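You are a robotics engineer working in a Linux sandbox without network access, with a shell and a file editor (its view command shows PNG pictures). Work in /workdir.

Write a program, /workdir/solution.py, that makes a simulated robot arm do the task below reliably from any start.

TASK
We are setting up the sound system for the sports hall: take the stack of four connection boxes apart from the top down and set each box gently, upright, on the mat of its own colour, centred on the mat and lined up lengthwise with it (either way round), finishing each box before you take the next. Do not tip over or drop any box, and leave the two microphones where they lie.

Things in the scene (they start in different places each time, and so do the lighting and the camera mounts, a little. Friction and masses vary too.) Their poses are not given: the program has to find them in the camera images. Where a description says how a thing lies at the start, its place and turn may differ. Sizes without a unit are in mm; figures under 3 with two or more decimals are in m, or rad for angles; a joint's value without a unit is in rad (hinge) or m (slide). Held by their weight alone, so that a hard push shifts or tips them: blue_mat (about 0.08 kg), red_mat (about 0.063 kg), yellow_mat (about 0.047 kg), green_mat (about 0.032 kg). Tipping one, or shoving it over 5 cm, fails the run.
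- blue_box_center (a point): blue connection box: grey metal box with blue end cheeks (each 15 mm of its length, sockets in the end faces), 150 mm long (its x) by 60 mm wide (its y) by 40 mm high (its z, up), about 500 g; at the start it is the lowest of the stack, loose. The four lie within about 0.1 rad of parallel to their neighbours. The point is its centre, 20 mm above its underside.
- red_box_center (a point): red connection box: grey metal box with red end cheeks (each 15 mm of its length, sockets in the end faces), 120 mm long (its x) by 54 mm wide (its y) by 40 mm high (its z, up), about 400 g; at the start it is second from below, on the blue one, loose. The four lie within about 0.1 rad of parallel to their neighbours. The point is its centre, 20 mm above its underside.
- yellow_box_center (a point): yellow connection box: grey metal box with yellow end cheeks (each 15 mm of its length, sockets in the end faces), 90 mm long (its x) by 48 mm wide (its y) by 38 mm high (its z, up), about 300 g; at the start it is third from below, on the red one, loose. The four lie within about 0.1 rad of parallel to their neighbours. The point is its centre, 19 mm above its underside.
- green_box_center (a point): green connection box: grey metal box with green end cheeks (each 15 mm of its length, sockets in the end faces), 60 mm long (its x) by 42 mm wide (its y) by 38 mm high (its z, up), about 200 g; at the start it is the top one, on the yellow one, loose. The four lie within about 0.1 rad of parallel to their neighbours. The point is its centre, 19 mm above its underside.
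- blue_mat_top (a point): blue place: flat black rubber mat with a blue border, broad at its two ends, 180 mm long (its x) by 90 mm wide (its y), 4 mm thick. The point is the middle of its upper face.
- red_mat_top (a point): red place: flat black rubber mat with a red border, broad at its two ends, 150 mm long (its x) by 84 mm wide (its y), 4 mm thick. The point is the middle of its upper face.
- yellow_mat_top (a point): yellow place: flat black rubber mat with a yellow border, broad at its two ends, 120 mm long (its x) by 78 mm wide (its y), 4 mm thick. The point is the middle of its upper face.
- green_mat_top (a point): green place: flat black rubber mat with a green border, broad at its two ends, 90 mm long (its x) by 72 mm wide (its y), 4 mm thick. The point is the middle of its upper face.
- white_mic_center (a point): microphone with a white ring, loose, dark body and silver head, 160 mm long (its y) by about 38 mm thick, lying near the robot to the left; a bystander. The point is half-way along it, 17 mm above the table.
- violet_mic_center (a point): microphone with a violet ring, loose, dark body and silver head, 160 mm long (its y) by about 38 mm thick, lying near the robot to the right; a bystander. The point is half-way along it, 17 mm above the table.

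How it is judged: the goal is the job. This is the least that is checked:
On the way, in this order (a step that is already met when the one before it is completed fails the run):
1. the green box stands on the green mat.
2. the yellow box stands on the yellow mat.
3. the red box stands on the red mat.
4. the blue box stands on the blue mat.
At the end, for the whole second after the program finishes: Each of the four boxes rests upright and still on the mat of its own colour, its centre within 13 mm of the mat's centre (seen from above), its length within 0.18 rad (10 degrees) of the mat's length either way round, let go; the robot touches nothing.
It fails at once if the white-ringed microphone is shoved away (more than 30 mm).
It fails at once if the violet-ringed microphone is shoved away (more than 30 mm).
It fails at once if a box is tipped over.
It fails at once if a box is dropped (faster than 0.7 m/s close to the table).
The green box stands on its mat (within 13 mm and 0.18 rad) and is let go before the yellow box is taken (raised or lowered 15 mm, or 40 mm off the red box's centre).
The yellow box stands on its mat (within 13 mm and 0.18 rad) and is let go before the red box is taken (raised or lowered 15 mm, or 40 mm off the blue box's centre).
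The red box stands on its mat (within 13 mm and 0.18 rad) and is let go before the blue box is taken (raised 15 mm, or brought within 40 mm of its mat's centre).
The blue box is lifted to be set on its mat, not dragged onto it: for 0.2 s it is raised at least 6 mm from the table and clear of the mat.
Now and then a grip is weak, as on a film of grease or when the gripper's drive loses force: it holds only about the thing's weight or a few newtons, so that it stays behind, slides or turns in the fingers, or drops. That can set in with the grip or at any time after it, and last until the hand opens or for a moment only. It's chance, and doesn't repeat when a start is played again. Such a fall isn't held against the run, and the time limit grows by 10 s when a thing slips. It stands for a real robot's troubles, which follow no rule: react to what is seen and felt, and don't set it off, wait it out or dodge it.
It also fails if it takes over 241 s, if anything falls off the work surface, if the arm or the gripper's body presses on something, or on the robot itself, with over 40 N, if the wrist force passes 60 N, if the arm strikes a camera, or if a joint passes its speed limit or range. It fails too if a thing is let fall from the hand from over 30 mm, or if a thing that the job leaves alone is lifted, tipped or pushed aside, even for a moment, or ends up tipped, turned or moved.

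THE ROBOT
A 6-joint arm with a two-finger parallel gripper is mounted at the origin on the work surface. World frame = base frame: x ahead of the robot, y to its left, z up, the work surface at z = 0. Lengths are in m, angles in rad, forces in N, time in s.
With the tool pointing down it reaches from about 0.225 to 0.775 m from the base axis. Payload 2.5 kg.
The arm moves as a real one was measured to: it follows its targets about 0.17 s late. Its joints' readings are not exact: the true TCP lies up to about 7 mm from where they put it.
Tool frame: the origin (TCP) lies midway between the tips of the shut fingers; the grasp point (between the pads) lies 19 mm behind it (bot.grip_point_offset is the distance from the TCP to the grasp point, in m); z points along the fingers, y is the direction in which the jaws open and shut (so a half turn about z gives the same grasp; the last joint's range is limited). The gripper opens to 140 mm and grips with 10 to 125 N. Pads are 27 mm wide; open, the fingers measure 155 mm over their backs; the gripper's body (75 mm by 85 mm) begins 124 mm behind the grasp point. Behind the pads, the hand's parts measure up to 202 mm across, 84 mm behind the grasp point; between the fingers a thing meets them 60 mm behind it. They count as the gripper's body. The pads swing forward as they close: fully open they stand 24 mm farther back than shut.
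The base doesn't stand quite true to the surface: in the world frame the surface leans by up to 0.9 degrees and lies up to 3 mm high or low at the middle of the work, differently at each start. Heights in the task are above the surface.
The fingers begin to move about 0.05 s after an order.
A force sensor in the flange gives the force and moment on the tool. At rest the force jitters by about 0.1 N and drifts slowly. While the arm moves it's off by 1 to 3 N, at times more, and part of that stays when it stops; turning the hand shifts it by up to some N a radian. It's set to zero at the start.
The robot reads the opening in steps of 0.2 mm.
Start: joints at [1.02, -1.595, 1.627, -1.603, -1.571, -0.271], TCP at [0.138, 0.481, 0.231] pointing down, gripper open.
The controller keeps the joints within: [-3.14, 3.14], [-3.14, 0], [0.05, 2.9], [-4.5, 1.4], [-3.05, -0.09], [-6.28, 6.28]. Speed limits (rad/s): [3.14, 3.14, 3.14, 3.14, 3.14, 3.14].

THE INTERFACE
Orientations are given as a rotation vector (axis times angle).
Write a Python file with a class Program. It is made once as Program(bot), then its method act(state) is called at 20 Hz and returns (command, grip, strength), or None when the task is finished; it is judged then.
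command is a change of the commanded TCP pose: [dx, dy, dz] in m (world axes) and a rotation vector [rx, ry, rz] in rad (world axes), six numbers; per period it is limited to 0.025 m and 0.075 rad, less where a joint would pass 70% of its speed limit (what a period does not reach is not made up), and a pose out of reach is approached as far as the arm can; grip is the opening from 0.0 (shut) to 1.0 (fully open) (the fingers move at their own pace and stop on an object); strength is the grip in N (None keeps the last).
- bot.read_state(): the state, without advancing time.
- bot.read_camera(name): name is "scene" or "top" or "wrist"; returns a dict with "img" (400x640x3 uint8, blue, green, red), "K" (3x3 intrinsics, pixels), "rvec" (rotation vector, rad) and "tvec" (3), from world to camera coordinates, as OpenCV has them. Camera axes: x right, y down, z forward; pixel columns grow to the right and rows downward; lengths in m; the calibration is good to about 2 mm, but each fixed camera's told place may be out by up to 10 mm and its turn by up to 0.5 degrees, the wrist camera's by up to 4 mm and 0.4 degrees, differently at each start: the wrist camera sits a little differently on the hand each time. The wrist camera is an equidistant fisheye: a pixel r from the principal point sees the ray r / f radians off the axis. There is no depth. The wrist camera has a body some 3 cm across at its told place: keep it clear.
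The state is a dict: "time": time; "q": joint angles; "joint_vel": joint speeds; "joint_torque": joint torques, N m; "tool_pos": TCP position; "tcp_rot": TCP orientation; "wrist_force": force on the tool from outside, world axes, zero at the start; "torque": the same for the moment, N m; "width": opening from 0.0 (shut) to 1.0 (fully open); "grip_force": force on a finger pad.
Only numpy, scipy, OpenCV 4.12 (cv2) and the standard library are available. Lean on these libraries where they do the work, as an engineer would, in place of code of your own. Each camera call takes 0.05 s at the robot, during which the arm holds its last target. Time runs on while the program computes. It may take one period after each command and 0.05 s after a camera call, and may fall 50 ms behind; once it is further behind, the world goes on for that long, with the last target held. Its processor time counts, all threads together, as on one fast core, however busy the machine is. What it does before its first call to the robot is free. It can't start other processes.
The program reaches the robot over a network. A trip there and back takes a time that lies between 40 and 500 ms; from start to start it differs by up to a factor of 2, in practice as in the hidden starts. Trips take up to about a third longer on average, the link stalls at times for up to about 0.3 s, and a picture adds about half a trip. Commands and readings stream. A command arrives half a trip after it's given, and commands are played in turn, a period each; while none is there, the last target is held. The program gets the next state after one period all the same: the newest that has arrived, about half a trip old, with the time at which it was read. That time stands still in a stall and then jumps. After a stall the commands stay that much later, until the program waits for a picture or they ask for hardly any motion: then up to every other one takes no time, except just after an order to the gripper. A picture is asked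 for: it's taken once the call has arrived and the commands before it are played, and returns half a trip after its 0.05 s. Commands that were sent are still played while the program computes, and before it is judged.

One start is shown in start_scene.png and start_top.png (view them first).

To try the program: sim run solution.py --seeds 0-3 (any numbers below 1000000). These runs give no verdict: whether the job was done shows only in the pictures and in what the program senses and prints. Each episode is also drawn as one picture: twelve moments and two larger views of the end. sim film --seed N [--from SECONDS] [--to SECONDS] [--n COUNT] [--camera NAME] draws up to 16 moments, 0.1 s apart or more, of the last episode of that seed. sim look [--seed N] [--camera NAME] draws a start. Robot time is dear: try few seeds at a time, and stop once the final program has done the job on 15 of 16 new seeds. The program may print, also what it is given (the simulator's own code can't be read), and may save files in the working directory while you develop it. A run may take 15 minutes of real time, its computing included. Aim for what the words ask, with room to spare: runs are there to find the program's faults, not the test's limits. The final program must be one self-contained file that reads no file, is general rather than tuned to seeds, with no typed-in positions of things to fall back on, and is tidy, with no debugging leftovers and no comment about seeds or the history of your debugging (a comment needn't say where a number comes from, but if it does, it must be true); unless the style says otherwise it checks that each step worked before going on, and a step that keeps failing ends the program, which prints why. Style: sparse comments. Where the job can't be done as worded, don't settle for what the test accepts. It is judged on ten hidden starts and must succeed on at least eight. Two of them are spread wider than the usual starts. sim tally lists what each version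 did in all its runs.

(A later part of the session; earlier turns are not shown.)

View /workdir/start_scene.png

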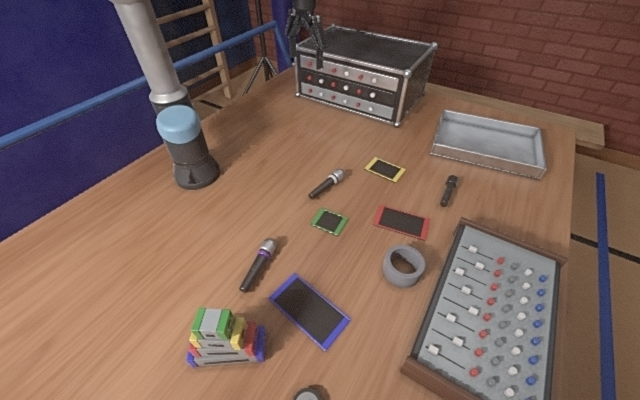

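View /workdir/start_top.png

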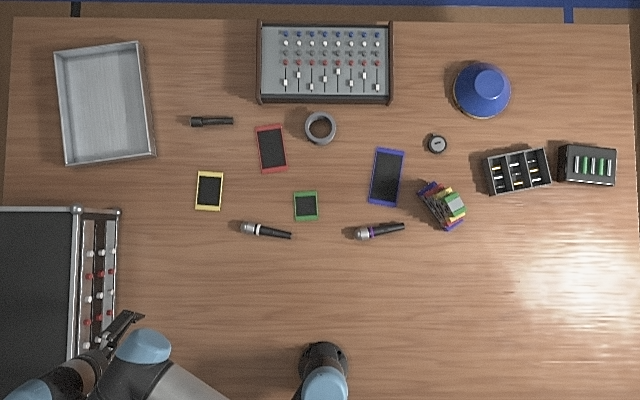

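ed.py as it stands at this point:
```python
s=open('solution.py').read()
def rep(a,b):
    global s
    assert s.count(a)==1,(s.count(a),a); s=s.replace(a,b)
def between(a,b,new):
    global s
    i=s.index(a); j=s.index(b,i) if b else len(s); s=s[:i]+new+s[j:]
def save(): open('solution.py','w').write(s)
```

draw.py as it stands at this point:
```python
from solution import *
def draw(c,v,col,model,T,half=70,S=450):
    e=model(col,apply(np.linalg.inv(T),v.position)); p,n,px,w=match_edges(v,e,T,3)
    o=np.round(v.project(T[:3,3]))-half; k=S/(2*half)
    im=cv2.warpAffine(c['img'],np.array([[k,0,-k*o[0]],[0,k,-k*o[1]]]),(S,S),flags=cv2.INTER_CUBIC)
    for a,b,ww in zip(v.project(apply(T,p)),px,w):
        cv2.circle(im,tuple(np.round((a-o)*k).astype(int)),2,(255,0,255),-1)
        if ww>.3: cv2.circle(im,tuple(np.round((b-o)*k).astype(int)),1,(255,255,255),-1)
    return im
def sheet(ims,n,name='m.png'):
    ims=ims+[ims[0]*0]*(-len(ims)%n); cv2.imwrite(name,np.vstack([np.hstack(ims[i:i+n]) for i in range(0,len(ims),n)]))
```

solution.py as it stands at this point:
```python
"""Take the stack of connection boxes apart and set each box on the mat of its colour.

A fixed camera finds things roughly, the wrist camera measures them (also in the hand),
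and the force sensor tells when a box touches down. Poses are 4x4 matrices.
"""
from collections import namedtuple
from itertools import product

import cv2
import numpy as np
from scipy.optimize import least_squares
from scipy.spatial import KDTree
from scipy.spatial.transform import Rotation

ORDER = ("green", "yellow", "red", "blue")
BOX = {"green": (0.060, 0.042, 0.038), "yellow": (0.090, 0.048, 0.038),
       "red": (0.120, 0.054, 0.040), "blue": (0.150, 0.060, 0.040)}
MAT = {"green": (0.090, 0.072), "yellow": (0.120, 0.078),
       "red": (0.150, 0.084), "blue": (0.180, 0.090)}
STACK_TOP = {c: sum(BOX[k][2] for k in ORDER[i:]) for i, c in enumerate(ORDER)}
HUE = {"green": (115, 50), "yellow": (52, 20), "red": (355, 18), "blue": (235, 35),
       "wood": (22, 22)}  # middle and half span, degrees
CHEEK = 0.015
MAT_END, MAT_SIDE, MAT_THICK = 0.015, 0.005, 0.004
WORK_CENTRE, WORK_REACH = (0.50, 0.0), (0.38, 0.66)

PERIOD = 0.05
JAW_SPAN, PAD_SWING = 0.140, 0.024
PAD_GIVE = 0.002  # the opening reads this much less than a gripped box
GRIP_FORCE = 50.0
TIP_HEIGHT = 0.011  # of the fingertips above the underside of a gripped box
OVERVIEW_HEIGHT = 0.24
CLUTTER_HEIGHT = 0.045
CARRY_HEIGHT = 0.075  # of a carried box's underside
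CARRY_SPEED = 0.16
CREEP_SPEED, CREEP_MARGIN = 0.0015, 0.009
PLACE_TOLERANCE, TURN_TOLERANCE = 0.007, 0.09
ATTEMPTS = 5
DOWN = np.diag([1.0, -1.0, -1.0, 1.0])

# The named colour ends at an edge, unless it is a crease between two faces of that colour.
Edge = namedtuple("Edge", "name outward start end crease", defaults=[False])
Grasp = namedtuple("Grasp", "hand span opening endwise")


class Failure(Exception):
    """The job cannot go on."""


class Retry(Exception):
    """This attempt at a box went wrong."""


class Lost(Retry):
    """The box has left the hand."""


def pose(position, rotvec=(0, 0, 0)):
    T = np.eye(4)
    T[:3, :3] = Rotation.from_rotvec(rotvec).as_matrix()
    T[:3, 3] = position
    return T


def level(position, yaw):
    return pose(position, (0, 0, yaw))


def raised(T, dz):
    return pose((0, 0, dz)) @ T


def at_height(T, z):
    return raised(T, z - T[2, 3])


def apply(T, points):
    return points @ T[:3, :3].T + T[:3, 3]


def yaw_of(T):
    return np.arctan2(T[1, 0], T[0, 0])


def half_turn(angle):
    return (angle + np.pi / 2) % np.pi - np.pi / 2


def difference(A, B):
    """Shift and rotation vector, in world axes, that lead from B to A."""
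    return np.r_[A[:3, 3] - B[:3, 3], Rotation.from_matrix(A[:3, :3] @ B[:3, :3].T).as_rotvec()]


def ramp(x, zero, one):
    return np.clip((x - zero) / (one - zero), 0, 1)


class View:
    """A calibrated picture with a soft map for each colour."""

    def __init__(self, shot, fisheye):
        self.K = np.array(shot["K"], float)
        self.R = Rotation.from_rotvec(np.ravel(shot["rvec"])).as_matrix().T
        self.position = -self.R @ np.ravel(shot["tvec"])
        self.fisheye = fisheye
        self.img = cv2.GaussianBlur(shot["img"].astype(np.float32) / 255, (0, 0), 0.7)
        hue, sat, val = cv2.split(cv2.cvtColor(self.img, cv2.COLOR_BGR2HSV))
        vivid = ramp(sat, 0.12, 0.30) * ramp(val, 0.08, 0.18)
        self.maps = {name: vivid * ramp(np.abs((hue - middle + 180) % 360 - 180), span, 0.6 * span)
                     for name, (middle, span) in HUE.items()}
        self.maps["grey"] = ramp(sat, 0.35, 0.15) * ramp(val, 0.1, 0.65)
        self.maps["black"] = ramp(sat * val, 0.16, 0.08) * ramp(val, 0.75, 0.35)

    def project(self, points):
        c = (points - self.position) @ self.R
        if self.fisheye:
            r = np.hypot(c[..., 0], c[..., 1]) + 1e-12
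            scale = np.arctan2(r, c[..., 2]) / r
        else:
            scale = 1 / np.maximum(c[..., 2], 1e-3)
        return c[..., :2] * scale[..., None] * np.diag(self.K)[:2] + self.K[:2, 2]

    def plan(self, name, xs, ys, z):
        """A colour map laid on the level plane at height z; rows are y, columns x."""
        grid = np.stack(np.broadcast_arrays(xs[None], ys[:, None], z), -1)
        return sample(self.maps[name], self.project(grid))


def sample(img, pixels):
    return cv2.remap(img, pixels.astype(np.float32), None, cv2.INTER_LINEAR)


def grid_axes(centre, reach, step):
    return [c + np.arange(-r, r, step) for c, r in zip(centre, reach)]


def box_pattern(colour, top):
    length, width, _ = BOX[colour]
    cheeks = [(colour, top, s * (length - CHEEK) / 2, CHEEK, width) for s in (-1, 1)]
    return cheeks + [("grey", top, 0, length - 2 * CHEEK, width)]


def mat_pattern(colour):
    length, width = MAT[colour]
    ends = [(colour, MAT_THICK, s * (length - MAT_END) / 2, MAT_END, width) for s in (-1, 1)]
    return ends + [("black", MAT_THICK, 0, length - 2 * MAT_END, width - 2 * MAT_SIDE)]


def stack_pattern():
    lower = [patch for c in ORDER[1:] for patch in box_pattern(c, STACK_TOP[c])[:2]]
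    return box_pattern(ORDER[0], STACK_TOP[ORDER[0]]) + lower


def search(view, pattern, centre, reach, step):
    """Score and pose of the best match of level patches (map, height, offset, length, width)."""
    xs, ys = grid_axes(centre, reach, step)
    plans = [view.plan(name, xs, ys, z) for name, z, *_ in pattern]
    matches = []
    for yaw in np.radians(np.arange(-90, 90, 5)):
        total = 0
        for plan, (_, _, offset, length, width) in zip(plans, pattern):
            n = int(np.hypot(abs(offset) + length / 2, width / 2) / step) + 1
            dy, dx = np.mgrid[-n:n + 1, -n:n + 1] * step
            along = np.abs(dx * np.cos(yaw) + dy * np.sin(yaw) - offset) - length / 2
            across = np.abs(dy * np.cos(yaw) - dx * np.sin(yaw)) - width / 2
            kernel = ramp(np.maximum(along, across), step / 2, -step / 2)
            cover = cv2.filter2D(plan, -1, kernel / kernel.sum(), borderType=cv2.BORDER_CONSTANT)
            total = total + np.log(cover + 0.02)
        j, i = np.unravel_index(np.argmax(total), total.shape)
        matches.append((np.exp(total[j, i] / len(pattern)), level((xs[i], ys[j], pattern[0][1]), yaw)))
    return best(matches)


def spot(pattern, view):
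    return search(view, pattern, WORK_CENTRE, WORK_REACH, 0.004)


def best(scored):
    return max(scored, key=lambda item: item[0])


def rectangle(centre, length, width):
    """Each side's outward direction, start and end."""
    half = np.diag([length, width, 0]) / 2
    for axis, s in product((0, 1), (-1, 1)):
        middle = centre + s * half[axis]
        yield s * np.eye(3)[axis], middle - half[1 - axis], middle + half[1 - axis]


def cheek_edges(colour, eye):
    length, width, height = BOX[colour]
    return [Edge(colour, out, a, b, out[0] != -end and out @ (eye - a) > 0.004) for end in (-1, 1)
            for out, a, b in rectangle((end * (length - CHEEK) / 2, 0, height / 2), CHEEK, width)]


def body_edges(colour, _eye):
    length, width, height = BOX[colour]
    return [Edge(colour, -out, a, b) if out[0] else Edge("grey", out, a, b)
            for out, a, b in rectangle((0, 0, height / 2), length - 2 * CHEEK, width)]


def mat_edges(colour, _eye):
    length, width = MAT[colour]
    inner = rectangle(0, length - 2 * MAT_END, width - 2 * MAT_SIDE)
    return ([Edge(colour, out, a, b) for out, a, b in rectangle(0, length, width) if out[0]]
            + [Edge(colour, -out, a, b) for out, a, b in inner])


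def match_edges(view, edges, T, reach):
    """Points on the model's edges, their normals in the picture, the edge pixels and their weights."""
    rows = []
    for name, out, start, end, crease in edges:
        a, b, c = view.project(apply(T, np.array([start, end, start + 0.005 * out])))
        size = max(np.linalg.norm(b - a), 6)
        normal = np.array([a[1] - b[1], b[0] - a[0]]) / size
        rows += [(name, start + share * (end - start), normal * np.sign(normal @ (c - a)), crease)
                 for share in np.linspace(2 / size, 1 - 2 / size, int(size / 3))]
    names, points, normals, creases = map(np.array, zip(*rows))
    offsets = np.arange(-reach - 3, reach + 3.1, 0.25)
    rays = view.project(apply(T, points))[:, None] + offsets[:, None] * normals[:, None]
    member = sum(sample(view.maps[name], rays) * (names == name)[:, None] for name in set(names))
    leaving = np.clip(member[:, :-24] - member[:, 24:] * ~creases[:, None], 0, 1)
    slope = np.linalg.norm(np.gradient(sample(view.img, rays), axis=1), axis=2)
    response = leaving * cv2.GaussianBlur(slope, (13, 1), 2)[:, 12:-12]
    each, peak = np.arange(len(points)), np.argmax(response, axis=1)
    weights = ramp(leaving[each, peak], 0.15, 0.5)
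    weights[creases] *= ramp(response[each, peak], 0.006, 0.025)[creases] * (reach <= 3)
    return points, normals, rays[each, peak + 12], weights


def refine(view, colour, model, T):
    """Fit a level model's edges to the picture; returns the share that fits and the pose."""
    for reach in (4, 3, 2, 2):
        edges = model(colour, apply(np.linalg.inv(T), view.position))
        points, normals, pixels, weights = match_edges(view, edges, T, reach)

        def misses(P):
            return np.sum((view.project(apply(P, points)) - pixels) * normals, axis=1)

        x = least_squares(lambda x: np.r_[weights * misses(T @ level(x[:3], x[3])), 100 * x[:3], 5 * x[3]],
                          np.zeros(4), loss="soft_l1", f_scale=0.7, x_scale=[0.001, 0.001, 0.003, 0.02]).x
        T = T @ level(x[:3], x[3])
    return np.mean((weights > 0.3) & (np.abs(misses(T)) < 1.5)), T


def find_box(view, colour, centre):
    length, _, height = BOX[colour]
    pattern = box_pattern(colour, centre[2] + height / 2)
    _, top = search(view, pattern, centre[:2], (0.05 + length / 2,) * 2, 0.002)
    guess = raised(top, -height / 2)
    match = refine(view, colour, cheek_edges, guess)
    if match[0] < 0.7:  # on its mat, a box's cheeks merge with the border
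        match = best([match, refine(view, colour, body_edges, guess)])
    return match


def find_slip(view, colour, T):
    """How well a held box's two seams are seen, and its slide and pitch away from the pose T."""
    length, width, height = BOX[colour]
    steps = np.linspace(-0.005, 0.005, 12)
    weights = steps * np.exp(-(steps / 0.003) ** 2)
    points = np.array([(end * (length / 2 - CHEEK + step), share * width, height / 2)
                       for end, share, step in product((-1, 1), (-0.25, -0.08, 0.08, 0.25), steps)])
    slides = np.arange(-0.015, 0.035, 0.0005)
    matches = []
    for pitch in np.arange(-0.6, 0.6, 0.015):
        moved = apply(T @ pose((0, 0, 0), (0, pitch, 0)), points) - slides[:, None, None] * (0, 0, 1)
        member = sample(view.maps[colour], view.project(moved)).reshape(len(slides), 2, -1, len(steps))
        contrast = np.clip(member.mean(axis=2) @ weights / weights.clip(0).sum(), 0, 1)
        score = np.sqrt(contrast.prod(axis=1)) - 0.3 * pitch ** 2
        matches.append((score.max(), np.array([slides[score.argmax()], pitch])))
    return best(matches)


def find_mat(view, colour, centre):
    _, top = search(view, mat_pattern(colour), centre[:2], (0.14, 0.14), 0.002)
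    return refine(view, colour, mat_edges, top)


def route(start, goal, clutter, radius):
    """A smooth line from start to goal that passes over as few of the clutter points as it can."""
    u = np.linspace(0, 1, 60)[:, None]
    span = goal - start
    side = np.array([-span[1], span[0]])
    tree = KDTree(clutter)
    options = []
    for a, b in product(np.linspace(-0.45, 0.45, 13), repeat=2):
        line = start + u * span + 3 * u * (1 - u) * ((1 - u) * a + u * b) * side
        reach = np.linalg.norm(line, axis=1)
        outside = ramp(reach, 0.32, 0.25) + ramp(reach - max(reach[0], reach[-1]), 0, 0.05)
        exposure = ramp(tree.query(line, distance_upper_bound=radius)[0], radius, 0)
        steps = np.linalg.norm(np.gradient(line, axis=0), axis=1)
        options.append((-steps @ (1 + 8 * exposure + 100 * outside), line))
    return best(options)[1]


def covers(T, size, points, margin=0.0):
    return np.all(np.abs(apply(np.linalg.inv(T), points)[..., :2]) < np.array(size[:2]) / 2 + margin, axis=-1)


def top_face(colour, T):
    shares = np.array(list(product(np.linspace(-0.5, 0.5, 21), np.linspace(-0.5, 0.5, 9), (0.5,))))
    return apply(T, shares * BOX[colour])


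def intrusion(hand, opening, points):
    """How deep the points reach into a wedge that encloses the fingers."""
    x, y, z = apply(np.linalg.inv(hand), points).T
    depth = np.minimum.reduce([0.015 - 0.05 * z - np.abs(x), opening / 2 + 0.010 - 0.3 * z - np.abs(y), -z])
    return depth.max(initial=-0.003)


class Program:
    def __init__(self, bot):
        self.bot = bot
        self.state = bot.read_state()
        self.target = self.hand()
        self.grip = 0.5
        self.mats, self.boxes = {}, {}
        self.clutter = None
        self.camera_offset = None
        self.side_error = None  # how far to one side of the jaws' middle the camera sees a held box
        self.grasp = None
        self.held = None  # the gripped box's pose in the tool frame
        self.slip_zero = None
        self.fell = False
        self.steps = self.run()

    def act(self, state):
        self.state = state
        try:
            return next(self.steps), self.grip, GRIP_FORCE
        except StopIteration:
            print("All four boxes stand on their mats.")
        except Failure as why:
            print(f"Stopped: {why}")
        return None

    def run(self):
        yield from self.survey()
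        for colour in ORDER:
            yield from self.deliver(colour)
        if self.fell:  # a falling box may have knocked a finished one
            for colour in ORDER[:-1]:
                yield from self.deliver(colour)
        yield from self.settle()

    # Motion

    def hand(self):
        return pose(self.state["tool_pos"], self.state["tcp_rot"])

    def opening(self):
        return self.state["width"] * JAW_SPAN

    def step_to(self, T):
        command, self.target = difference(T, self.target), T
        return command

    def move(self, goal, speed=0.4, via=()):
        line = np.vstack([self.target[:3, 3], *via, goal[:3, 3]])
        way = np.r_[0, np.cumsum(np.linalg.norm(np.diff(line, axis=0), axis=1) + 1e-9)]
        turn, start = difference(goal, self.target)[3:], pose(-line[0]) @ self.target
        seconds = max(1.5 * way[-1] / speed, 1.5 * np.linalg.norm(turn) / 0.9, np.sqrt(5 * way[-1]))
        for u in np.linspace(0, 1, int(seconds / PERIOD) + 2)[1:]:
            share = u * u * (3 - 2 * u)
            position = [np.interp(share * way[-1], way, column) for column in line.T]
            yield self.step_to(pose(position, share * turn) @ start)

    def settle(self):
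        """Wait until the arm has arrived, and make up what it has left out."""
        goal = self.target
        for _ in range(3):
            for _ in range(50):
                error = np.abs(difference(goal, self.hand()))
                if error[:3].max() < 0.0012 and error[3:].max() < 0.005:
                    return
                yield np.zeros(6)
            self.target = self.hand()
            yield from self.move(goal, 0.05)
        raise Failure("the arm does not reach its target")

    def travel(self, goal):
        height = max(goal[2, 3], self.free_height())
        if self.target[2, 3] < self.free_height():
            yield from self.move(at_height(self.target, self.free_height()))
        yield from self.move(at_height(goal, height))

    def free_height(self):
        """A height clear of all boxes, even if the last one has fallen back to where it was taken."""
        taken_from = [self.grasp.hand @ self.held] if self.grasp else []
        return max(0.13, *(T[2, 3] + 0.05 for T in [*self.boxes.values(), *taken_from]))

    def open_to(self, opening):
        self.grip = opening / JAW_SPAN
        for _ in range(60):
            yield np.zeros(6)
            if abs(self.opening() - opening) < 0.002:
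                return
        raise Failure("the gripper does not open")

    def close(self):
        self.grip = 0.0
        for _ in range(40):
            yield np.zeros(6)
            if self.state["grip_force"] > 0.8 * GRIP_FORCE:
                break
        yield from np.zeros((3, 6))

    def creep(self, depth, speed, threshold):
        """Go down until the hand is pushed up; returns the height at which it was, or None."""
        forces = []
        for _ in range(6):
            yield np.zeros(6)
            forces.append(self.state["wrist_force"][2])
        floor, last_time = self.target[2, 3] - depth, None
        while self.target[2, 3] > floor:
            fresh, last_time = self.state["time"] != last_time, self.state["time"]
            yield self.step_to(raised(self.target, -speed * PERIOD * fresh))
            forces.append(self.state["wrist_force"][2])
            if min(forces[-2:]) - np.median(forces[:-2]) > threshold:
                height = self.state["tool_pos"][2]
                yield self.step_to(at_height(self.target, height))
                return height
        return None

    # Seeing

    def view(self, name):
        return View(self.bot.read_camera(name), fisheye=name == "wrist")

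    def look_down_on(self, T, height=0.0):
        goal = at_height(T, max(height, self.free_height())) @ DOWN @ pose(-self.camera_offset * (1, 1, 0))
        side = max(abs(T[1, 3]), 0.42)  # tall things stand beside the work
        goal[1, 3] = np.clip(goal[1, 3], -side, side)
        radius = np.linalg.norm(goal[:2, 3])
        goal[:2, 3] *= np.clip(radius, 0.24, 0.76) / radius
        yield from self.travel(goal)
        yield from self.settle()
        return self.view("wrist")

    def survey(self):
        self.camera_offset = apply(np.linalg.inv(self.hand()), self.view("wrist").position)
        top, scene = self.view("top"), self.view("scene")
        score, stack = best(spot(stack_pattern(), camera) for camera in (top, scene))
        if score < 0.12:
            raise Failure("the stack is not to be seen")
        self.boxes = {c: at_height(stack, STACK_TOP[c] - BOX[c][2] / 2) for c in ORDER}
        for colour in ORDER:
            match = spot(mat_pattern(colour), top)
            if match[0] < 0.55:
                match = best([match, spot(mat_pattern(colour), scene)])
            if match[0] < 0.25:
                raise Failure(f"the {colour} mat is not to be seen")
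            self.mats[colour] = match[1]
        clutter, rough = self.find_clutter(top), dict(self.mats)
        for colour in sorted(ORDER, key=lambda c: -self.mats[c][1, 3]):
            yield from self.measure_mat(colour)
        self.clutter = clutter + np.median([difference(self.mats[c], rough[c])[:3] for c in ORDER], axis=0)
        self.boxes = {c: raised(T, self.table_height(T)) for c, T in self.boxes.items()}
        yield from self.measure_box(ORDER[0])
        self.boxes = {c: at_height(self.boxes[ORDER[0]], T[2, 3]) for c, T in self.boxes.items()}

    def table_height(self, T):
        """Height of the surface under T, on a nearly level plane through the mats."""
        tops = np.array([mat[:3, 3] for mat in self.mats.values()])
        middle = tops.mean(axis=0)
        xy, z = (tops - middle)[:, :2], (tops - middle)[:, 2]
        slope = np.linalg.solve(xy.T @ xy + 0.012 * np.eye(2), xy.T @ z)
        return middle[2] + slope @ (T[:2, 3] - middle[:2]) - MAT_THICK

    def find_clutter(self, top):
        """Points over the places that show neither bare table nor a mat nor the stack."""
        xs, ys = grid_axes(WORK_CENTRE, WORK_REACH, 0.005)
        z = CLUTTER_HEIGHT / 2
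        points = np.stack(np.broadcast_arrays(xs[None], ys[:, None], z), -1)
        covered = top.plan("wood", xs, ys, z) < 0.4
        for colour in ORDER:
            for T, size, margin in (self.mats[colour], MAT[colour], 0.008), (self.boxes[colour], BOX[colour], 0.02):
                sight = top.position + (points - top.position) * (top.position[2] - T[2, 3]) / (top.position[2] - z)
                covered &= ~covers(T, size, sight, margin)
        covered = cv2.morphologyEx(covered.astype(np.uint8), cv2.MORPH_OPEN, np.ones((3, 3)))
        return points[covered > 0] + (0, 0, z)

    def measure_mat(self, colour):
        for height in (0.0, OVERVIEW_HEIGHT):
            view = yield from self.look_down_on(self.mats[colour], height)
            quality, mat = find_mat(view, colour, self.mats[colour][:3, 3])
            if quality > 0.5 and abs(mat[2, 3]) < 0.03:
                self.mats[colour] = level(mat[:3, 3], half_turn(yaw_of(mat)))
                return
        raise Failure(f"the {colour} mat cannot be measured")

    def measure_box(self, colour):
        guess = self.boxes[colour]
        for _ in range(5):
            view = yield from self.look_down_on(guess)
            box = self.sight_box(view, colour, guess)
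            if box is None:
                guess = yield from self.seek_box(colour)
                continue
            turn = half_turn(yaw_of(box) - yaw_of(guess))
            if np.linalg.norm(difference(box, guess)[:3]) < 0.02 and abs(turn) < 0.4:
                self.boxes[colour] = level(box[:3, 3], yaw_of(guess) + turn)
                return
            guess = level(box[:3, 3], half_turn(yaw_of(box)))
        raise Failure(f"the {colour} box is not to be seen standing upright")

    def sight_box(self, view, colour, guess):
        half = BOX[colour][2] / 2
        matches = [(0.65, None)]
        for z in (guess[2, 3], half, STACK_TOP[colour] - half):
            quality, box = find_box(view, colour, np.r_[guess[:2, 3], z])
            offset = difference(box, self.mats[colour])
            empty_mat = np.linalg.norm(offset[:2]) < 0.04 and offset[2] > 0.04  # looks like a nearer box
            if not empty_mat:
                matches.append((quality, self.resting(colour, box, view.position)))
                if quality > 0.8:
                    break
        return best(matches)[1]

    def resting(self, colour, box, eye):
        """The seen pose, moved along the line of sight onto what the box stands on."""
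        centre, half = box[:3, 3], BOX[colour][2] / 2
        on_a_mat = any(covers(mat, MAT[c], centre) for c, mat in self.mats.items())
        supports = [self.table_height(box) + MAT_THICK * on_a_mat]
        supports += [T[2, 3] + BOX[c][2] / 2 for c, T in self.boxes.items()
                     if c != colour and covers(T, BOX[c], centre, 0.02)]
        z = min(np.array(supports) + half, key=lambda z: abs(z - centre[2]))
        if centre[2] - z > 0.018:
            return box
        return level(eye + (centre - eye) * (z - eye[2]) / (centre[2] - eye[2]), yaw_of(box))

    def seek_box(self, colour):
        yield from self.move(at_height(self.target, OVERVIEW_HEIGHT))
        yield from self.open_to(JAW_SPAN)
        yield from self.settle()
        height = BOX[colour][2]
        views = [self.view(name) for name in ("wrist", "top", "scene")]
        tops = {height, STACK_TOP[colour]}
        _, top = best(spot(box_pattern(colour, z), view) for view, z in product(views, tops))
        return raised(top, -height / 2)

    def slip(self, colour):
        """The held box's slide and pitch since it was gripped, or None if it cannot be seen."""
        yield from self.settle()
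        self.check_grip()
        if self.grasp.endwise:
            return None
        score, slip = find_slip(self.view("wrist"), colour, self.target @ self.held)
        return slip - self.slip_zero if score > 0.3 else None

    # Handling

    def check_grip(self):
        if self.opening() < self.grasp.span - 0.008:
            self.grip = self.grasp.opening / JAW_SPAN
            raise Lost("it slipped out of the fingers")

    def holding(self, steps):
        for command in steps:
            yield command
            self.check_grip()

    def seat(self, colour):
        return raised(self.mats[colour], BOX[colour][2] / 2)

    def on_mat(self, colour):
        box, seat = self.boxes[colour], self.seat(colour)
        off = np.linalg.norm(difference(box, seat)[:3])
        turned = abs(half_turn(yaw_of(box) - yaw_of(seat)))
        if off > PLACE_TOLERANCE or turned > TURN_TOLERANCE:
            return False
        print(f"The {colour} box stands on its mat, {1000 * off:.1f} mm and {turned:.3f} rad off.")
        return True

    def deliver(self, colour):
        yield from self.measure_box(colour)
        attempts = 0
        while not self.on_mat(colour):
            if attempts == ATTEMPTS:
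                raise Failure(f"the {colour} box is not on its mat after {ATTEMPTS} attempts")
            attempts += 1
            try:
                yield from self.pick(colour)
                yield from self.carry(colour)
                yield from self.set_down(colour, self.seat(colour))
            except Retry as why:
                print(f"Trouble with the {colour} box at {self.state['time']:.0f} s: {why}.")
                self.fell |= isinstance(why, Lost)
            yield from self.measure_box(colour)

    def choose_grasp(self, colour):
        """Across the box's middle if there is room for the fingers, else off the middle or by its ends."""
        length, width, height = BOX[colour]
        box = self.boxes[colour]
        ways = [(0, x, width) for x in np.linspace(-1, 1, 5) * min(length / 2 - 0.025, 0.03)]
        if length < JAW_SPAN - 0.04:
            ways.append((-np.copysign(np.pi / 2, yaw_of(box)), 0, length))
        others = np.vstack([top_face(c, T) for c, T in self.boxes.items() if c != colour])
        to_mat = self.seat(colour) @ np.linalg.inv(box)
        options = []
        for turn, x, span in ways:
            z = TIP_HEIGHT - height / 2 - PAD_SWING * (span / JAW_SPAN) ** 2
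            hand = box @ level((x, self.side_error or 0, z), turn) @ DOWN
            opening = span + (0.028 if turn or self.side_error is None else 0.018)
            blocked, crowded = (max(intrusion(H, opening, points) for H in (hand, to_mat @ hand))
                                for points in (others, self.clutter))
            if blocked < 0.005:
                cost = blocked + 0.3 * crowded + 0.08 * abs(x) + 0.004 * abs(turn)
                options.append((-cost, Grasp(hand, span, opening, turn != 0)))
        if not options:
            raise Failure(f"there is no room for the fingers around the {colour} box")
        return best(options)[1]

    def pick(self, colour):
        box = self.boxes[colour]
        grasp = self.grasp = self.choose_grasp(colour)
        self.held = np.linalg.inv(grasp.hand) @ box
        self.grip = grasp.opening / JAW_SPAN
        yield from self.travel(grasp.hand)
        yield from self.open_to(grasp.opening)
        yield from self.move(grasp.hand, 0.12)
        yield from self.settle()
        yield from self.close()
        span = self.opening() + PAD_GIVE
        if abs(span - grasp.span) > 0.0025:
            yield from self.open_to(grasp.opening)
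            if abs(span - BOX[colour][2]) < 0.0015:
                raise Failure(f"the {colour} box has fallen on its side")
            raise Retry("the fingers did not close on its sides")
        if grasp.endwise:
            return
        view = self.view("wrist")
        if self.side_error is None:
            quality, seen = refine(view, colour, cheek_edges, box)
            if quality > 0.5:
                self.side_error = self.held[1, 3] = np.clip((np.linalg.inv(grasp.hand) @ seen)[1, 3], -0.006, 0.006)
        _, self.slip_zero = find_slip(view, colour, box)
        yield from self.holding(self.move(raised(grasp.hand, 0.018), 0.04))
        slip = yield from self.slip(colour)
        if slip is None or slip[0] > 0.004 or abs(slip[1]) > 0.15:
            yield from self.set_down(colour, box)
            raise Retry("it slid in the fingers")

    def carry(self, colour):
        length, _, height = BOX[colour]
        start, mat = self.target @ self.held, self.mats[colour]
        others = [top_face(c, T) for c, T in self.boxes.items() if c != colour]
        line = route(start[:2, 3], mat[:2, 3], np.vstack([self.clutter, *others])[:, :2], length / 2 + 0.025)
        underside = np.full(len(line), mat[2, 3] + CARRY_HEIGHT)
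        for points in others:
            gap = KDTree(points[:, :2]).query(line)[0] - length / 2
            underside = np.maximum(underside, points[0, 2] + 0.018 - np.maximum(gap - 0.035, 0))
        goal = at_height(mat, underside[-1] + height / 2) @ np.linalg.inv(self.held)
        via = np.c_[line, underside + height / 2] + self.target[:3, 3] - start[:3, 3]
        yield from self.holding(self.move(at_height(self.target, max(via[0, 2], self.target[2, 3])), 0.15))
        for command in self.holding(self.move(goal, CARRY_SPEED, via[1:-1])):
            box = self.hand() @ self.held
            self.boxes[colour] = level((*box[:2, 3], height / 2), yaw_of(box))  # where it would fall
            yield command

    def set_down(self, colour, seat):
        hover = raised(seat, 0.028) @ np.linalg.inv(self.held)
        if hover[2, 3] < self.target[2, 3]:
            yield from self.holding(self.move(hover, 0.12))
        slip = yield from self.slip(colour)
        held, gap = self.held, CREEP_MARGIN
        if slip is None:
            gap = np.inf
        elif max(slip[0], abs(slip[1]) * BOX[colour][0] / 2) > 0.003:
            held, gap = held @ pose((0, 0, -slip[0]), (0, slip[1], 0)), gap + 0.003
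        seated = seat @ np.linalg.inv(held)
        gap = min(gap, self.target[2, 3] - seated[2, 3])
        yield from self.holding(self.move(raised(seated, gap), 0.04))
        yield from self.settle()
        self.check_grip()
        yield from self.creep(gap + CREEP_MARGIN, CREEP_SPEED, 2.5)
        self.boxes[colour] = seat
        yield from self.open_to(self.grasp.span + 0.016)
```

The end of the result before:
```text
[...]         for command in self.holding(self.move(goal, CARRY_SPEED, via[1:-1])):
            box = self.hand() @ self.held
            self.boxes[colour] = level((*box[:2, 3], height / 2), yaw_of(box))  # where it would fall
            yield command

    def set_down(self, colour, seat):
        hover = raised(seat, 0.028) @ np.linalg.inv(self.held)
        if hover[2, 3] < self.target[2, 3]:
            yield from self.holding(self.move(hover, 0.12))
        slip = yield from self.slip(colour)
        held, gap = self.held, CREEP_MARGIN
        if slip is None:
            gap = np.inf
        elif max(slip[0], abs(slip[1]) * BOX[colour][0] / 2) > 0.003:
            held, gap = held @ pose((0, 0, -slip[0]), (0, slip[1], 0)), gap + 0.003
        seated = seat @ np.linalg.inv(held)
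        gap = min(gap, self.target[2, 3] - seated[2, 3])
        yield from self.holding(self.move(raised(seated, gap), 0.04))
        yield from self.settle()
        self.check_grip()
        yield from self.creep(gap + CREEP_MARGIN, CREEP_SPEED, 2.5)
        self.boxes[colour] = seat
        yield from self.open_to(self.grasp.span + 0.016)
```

```bash
cd /workdir; python3 - <<'E'
from ed import *
rep('CARRY_SPEED = 0.16\n','SLIDE_ROOM = 0.030  # left under a held box, in case it has slid down\nCARRY_SPEED = 0.16\n')
rep('points[0, 2] + 0.018','points[0, 2] + SLIDE_ROOM')
rep('raised(seat, 0.028)','raised(seat, SLIDE_ROOM)')
rep('CREEP_SPEED, CREEP_MARGIN = 0.0015, 0.009','CREEP_SPEED, CREEP_MARGIN, TOUCH_FORCE = 0.0015, 0.009, 2.5')
rep('creep(self, depth, speed, threshold)','creep(self, depth)')
rep('Go down until the hand is pushed up; returns the height at which it was, or None.','Go down until the hand is pushed up, or by depth: a weak grip passes on no force.')
rep('-speed * PERIOD','-CREEP_SPEED * PERIOD')
between('> threshold:','\n    # Seeing','''> TOUCH_FORCE:
                yield self.step_to(at_height(self.target, self.state["tool_pos"][2]))
                return
''')
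rep('gap + CREEP_MARGIN, CREEP_SPEED, 2.5','gap + CREEP_MARGIN')
save()
E
python3 -m pyflakes solution.py 2>&1 | head; sim run solution.py --seeds 100-107
```

```text
seed 100: ran (123.27 s, 3.99 s of it while the program computed)
  peaks (forces smoothed over 0.04 s; joint_speed as a share of its limit): {'wrist_N': 14.23, 'joint_speed': 0.34}
  printed:
    The green box stands on its mat, 0.8 mm and 0.001 rad off.
    The yellow box stands on its mat, 1.1 mm and 0.005 rad off.
    The red box stands on its mat, 1.3 mm and 0.003 rad off.
    The blue box stands on its mat, 0.5 mm and 0.001 rad off.
    All four boxes stand on their mats.
seed 101: ran (121.85 s, 3.65 s of it while the program computed)
  peaks (forces smoothed over 0.04 s; joint_speed as a share of its limit): {'wrist_N': 13.36, 'joint_speed': 0.26}
  printed:
    The green box stands on its mat, 1.8 mm and 0.003 rad off.
    The yellow box stands on its mat, 1.4 mm and 0.001 rad off.
    The red box stands on its mat, 1.0 mm and 0.005 rad off.
    The blue box stands on its mat, 0.5 mm and 0.001 rad off.
    All four boxes stand on their mats.
seed 102: ran (122.35 s, 4.09 s of it while the program computed)
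  peaks (forces smoothed over 0.04 s; joint_speed as a share of its limit): {'wrist_N': 13.04, 'joint_speed': 0.4}
  printed:
    The green box stands on its mat, 1.3 mm and 0.008 rad off.
    The yellow box stands on its mat, 0.5 mm and 0.002 rad off.
    The red box stands on its mat, 0.8 mm and 0.007 rad off.
    Trouble with the blue box at 99 s: it slid in the fingers.
    The blue box stands on its mat, 1.0 mm and 0.006 rad off.
    All four boxes stand on their mats.
seed 103: ran (110.23 s, 3.31 s of it while the program computed)
  peaks (forces smoothed over 0.04 s; joint_speed as a share of its limit): {'wrist_N': 11.63, 'joint_speed': 0.6}
  printed:
    The green box stands on its mat, 1.6 mm and 0.004 rad off.
    The yellow box stands on its mat, 1.5 mm and 0.004 rad off.
    The red box stands on its mat, 1.3 mm and 0.007 rad off.
    The blue box stands on its mat, 1.0 mm and 0.004 rad off.
    All four boxes stand on their mats.
seed 104: ran (132.73 s, 3.51 s of it while the program computed)
  peaks (forces smoothed over 0.04 s; joint_speed as a share of its limit): {'wrist_N': 23.45, 'joint_speed': 0.4}
  printed:
    The green box stands on its mat, 1.2 mm and 0.012 rad off.
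    Trouble with the yellow box at 58 s: it slid in the fingers.
    The yellow box stands on its mat, 0.8 mm and 0.000 rad off.
    The red box stands on its mat, 1.3 mm and 0.001 rad off.
    The blue box stands on its mat, 0.9 mm and 0.001 rad off.
    All four boxes stand on their mats.
seed 105: ran (112.42 s, 3.49 s of it while the program computed)
  peaks (forces smoothed over 0.04 s; joint_speed as a share of its limit): {'wrist_N': 12.78, 'joint_speed': 0.51}
  printed:
    The green box stands on its mat, 1.5 mm and 0.025 rad off.
    The yellow box stands on its mat, 0.8 mm and 0.002 rad off.
    The red box stands on its mat, 1.5 mm and 0.005 rad off.
    The blue box stands on its mat, 0.8 mm and 0.002 rad off.
    All four boxes stand on their mats.
seed 106: ran (137.08 s, 5.74 s of it while the program computed)
  peaks (forces smoothed over 0.04 s; joint_speed as a share of its limit): {'wrist_N': 14.93, 'joint_speed': 0.39}
  printed:
    The green box stands on its mat, 0.8 mm and 0.004 rad off.
    The yellow box stands on its mat, 1.5 mm and 0.005 rad off.
    The red box stands on its mat, 1.0 mm and 0.010 rad off.
    The blue box stands on its mat, 0.6 mm and 0.001 rad off.
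    All four boxes stand on their mats.
seed 107: ran (132.87 s, 3.47 s of it while the program computed)
  peaks (forces smoothed over 0.04 s; joint_speed as a share of its limit): {'wrist_N': 13.46, 'joint_speed': 0.48}
  printed:
    The green box stands on its mat, 0.2 mm and 0.016 rad off.
    The yellow box stands on its mat, 0.6 mm and 0.001 rad off.
    The red box stands on its mat, 0.6 mm and 0.008 rad off.
    The blue box stands on its mat, 0.5 mm and 0.002 rad off.
    All four boxes stand on their mats.
seed 100 drawn, picture: /workdir/pics/film_45_100.png
seed 101 drawn, picture: /workdir/pics/film_45_101.png
seed 102 drawn, picture: /workdir/pics/film_45_102.png
seed 103 drawn, picture: /workdir/pics/film_45_103.png
seed 104 drawn, picture: /workdir/pics/film_45_104.png
seed 105 drawn, picture: /workdir/pics/film_45_105.png
seed 106 drawn, picture: /workdir/pics/film_45_106.png
seed 107 drawn, picture: /workdir/pics/film_45_107.png
8 run
```

```bash
cd /workdir; sim run solution.py --seeds 108-115 | tee last.txt
```

```text
seed 108: ran (112.81 s, 4.91 s of it while the program computed)
  peaks (forces smoothed over 0.04 s; joint_speed as a share of its limit): {'wrist_N': 10.14, 'joint_speed': 0.37}
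  printed:
    The green box stands on its mat, 2.2 mm and 0.002 rad off.
    The yellow box stands on its mat, 1.5 mm and 0.006 rad off.
    The red box stands on its mat, 1.3 mm and 0.004 rad off.
    The blue box stands on its mat, 1.2 mm and 0.001 rad off.
    All four boxes stand on their mats.
seed 109: ran (135.45 s, 3.11 s of it while the program computed)
  peaks (forces smoothed over 0.04 s; joint_speed as a share of its limit): {'wrist_N': 12.86, 'joint_speed': 0.45}
  printed:
    The green box stands on its mat, 5.2 mm and 0.015 rad off.
    The yellow box stands on its mat, 2.0 mm and 0.024 rad off.
    The red box stands on its mat, 1.9 mm and 0.004 rad off.
    The blue box stands on its mat, 1.9 mm and 0.000 rad off.
    All four boxes stand on their mats.
seed 110: ran (110.72 s, 3.13 s of it while the program computed)
  peaks (forces smoothed over 0.04 s; joint_speed as a share of its limit): {'wrist_N': 11.85, 'joint_speed': 0.54}
  printed:
    The green box stands on its mat, 0.5 mm and 0.001 rad off.
    The yellow box stands on its mat, 1.3 mm and 0.001 rad off.
    The red box stands on its mat, 1.4 mm and 0.000 rad off.
    The blue box stands on its mat, 0.6 mm and 0.002 rad off.
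    All four boxes stand on their mats.
seed 111: ran (112.47 s, 4.67 s of it while the program computed)
  peaks (forces smoothed over 0.04 s; joint_speed as a share of its limit): {'wrist_N': 11.84, 'joint_speed': 0.4}
  printed:
    The green box stands on its mat, 1.4 mm and 0.013 rad off.
    The yellow box stands on its mat, 1.4 mm and 0.003 rad off.
    The red box stands on its mat, 1.0 mm and 0.006 rad off.
    The blue box stands on its mat, 0.4 mm and 0.004 rad off.
    All four boxes stand on their mats.
seed 112: ran (102.91 s, 3.69 s of it while the program computed)
  peaks (forces smoothed over 0.04 s; joint_speed as a share of its limit): {'wrist_N': 13.32, 'joint_speed': 0.56}
  printed:
    The green box stands on its mat, 1.8 mm and 0.019 rad off.
    The yellow box stands on its mat, 1.5 mm and 0.008 rad off.
    The red box stands on its mat, 1.2 mm and 0.002 rad off.
    The blue box stands on its mat, 1.7 mm and 0.002 rad off.
    All four boxes stand on their mats.
seed 113: ran (109.17 s, 3.74 s of it while the program computed)
  peaks (forces smoothed over 0.04 s; joint_speed as a share of its limit): {'wrist_N': 10.47, 'joint_speed': 0.47}
  printed:
    The green box stands on its mat, 2.0 mm and 0.007 rad off.
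    The yellow box stands on its mat, 2.1 mm and 0.007 rad off.
    The red box stands on its mat, 1.4 mm and 0.001 rad off.
    The blue box stands on its mat, 1.0 mm and 0.002 rad off.
    All four boxes stand on their mats.
seed 114: ran (109.62 s, 3.6 s of it while the program computed)
  peaks (forces smoothed over 0.04 s; joint_speed as a share of its limit): {'wrist_N': 12.7, 'joint_speed': 0.28}
  printed:
    The green box stands on its mat, 1.4 mm and 0.008 rad off.
    The yellow box stands on its mat, 1.2 mm and 0.003 rad off.
    The red box stands on its mat, 0.8 mm and 0.001 rad off.
    The blue box stands on its mat, 1.6 mm and 0.005 rad off.
    All four boxes stand on their mats.
seed 115: ran (115.6 s, 3.79 s of it while the program computed)
  peaks (forces smoothed over 0.04 s; joint_speed as a share of its limit): {'wrist_N': 13.17, 'joint_speed': 0.31}
  printed:
    The green box stands on its mat, 1.3 mm and 0.006 rad off.
    The yellow box stands on its mat, 1.2 mm and 0.002 rad off.
    The red box stands on its mat, 1.0 mm and 0.002 rad off.
    The blue box stands on its mat, 0.8 mm and 0.001 rad off.
    All four boxes stand on their mats.
seed 108 drawn, picture: /workdir/pics/film_53_108.png
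seed 109 drawn, picture: /workdir/pics/film_53_109.png
seed 110 drawn, picture: /workdir/pics/film_53_110.png
seed 111 drawn, picture: /workdir/pics/film_53_111.png
seed 112 drawn, picture: /workdir/pics/film_53_112.png
seed 113 drawn, picture: /workdir/pics/film_53_113.png
seed 114 drawn, picture: /workdir/pics/film_53_114.png
seed 115 drawn, picture: /workdir/pics/film_53_115.png
8 run
```

```bash
cd /workdir; for s in $(seq 100 115); do sim look --seed $s --camera top | cut -d' ' -f2; done > looks.txt; python3 - <<'E'
from draw import *
import glob
a=[];b=[]
for s,l in zip(range(100,116),open('looks.txt').read().split()):
    e=cv2.imread(glob.glob(f'pics/film_*_{s}.png')[0])[675:,600:]
    st=cv2.resize(cv2.imread(l),(720,450))
    r=cv2.matchTemplate(cv2.copyMakeBorder(st,20,20,0,0,1),e[20:150],cv2.TM_CCOEFF_NORMED); x,y=cv2.minMaxLoc(r)[3]
    W=np.float32([[1,0,x],[0,1,y-40]]); g=lambda i:cv2.cvtColor(i,6)
    m=np.zeros(st.shape[:2],'u1'); m[15:170]=1
    W=cv2.findTransformECC(g(e),g(st),W,cv2.MOTION_AFFINE,(3,60,1e-5),m,5)[1]
    st=cv2.warpAffine(st,W,(600,450),flags=cv2.WARP_INVERSE_MAP|1)
    c=lambda i:i[90:320,70:540].copy()
    u=c(e); cv2.putText(u,str(s),(4,18),0,.6,(255,255,255),2); a+=[u,c(cv2.convertScaleAbs(cv2.absdiff(cv2.GaussianBlur(e,(0,0),1),cv2.GaussianBlur(st,(0,0),1)),alpha=3))]
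sheet(a,4)
E
sim tally | tail -30
```

View /workdir/m.png

```text
version 1, probe0.py: 12 runs, on seeds 0-11; peak wrist force 0 N, highest fall 0 mm, largest shift of a thing to be left alone 0 mm
version 2, probe1.py: 2 runs, on seeds 0-1; peak wrist force 40 N, highest fall 0 mm, largest shift of a thing to be left alone 0 mm
version 3, dbg.py: 3 runs, on seeds 0-2; peak wrist force 54 N, highest fall 0 mm, largest shift of a thing to be left alone 0 mm
version 4, dbg.py: 4 runs, on seeds 0-3; peak wrist force 18 N, highest fall 0 mm, largest shift of a thing to be left alone 0 mm
version 5, dbg.py: 6 runs, on seeds 4-9; peak wrist force 16 N, highest fall 4 mm, largest shift of a thing to be left alone 0 mm
version 6, inj.py: 4 runs, on seeds 10-13; peak wrist force 62 N, highest fall 94 mm, largest shift of a thing to be left alone 0 mm
version 7, inj.py: 3 runs, on seeds 11,14-15; peak wrist force 16 N, highest fall 112 mm, largest shift of a thing to be left alone 0 mm
version 8, inj.py: 1 runs, on seeds 11; peak wrist force 14 N, highest fall 31 mm, largest shift of a thing to be left alone 0 mm
version 9, dbg.py: 1 runs, on seeds 1; peak wrist force 18 N, highest fall 0 mm, largest shift of a thing to be left alone 0 mm
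version 10, inj.py: 1 runs, on seeds 3; peak wrist force 10 N, highest fall 46 mm, largest shift of a thing to be left alone 0 mm
version 11, solution.py as it stands: 16 runs, on seeds 100-115; peak wrist force 23 N, highest fall 0 mm, largest shift of a thing to be left alone 0 mm
```

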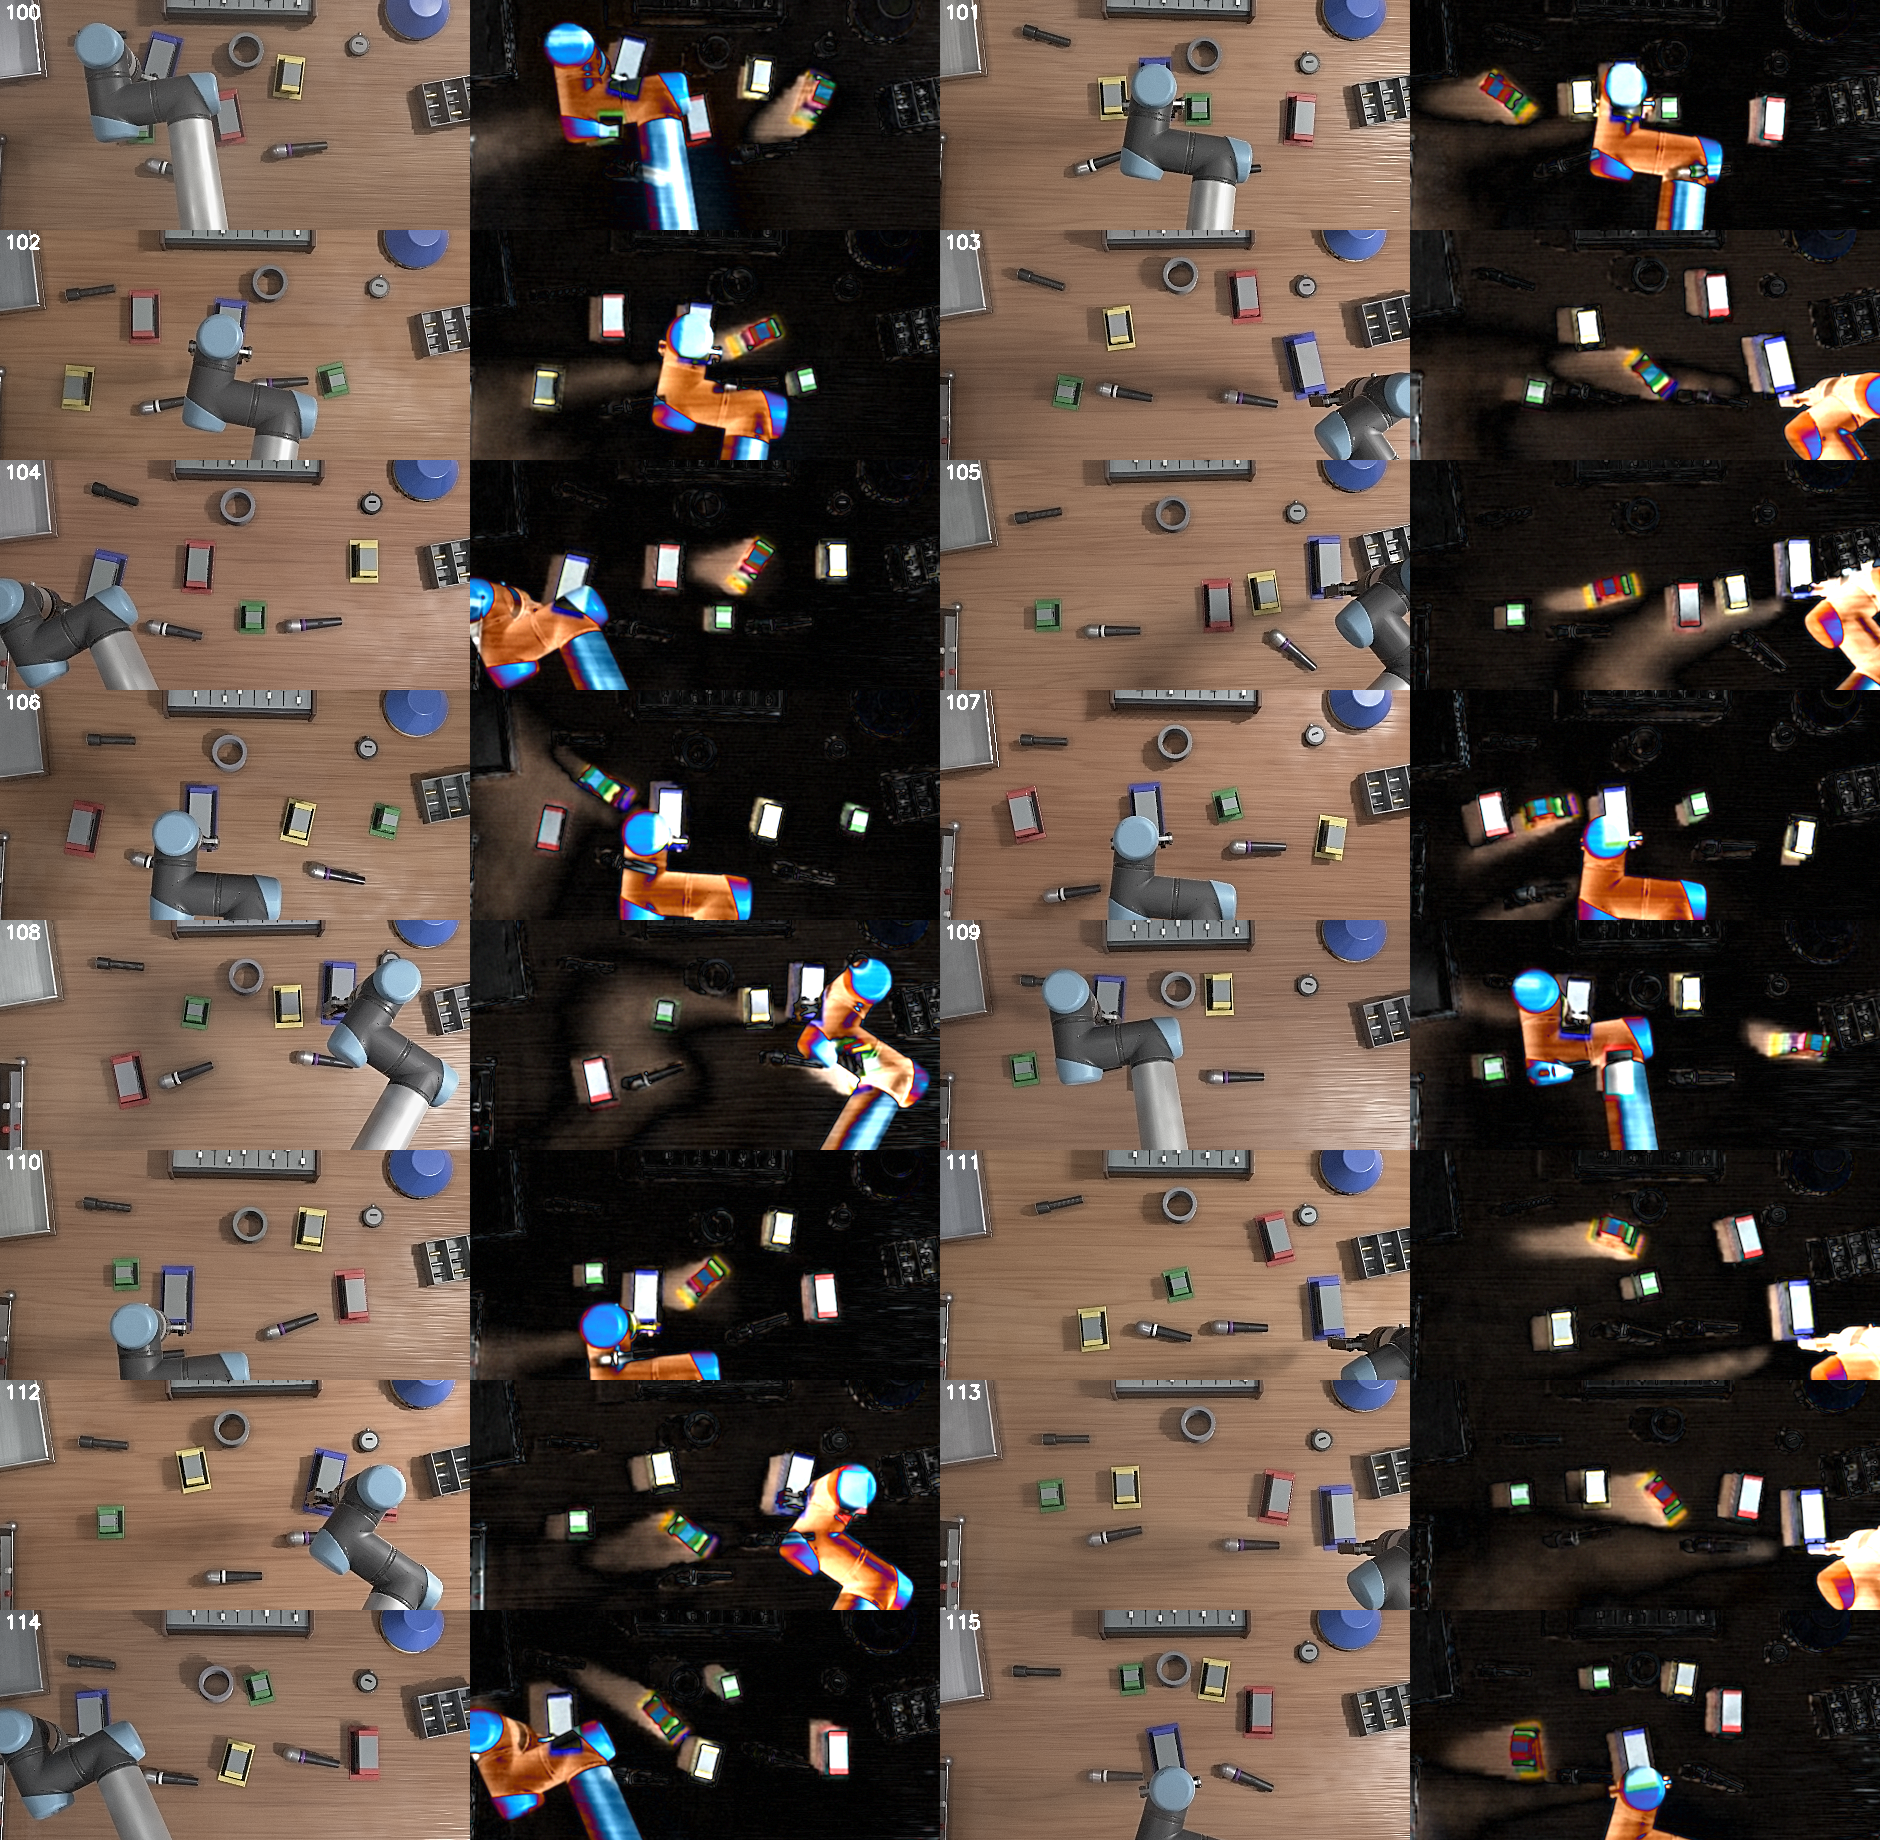

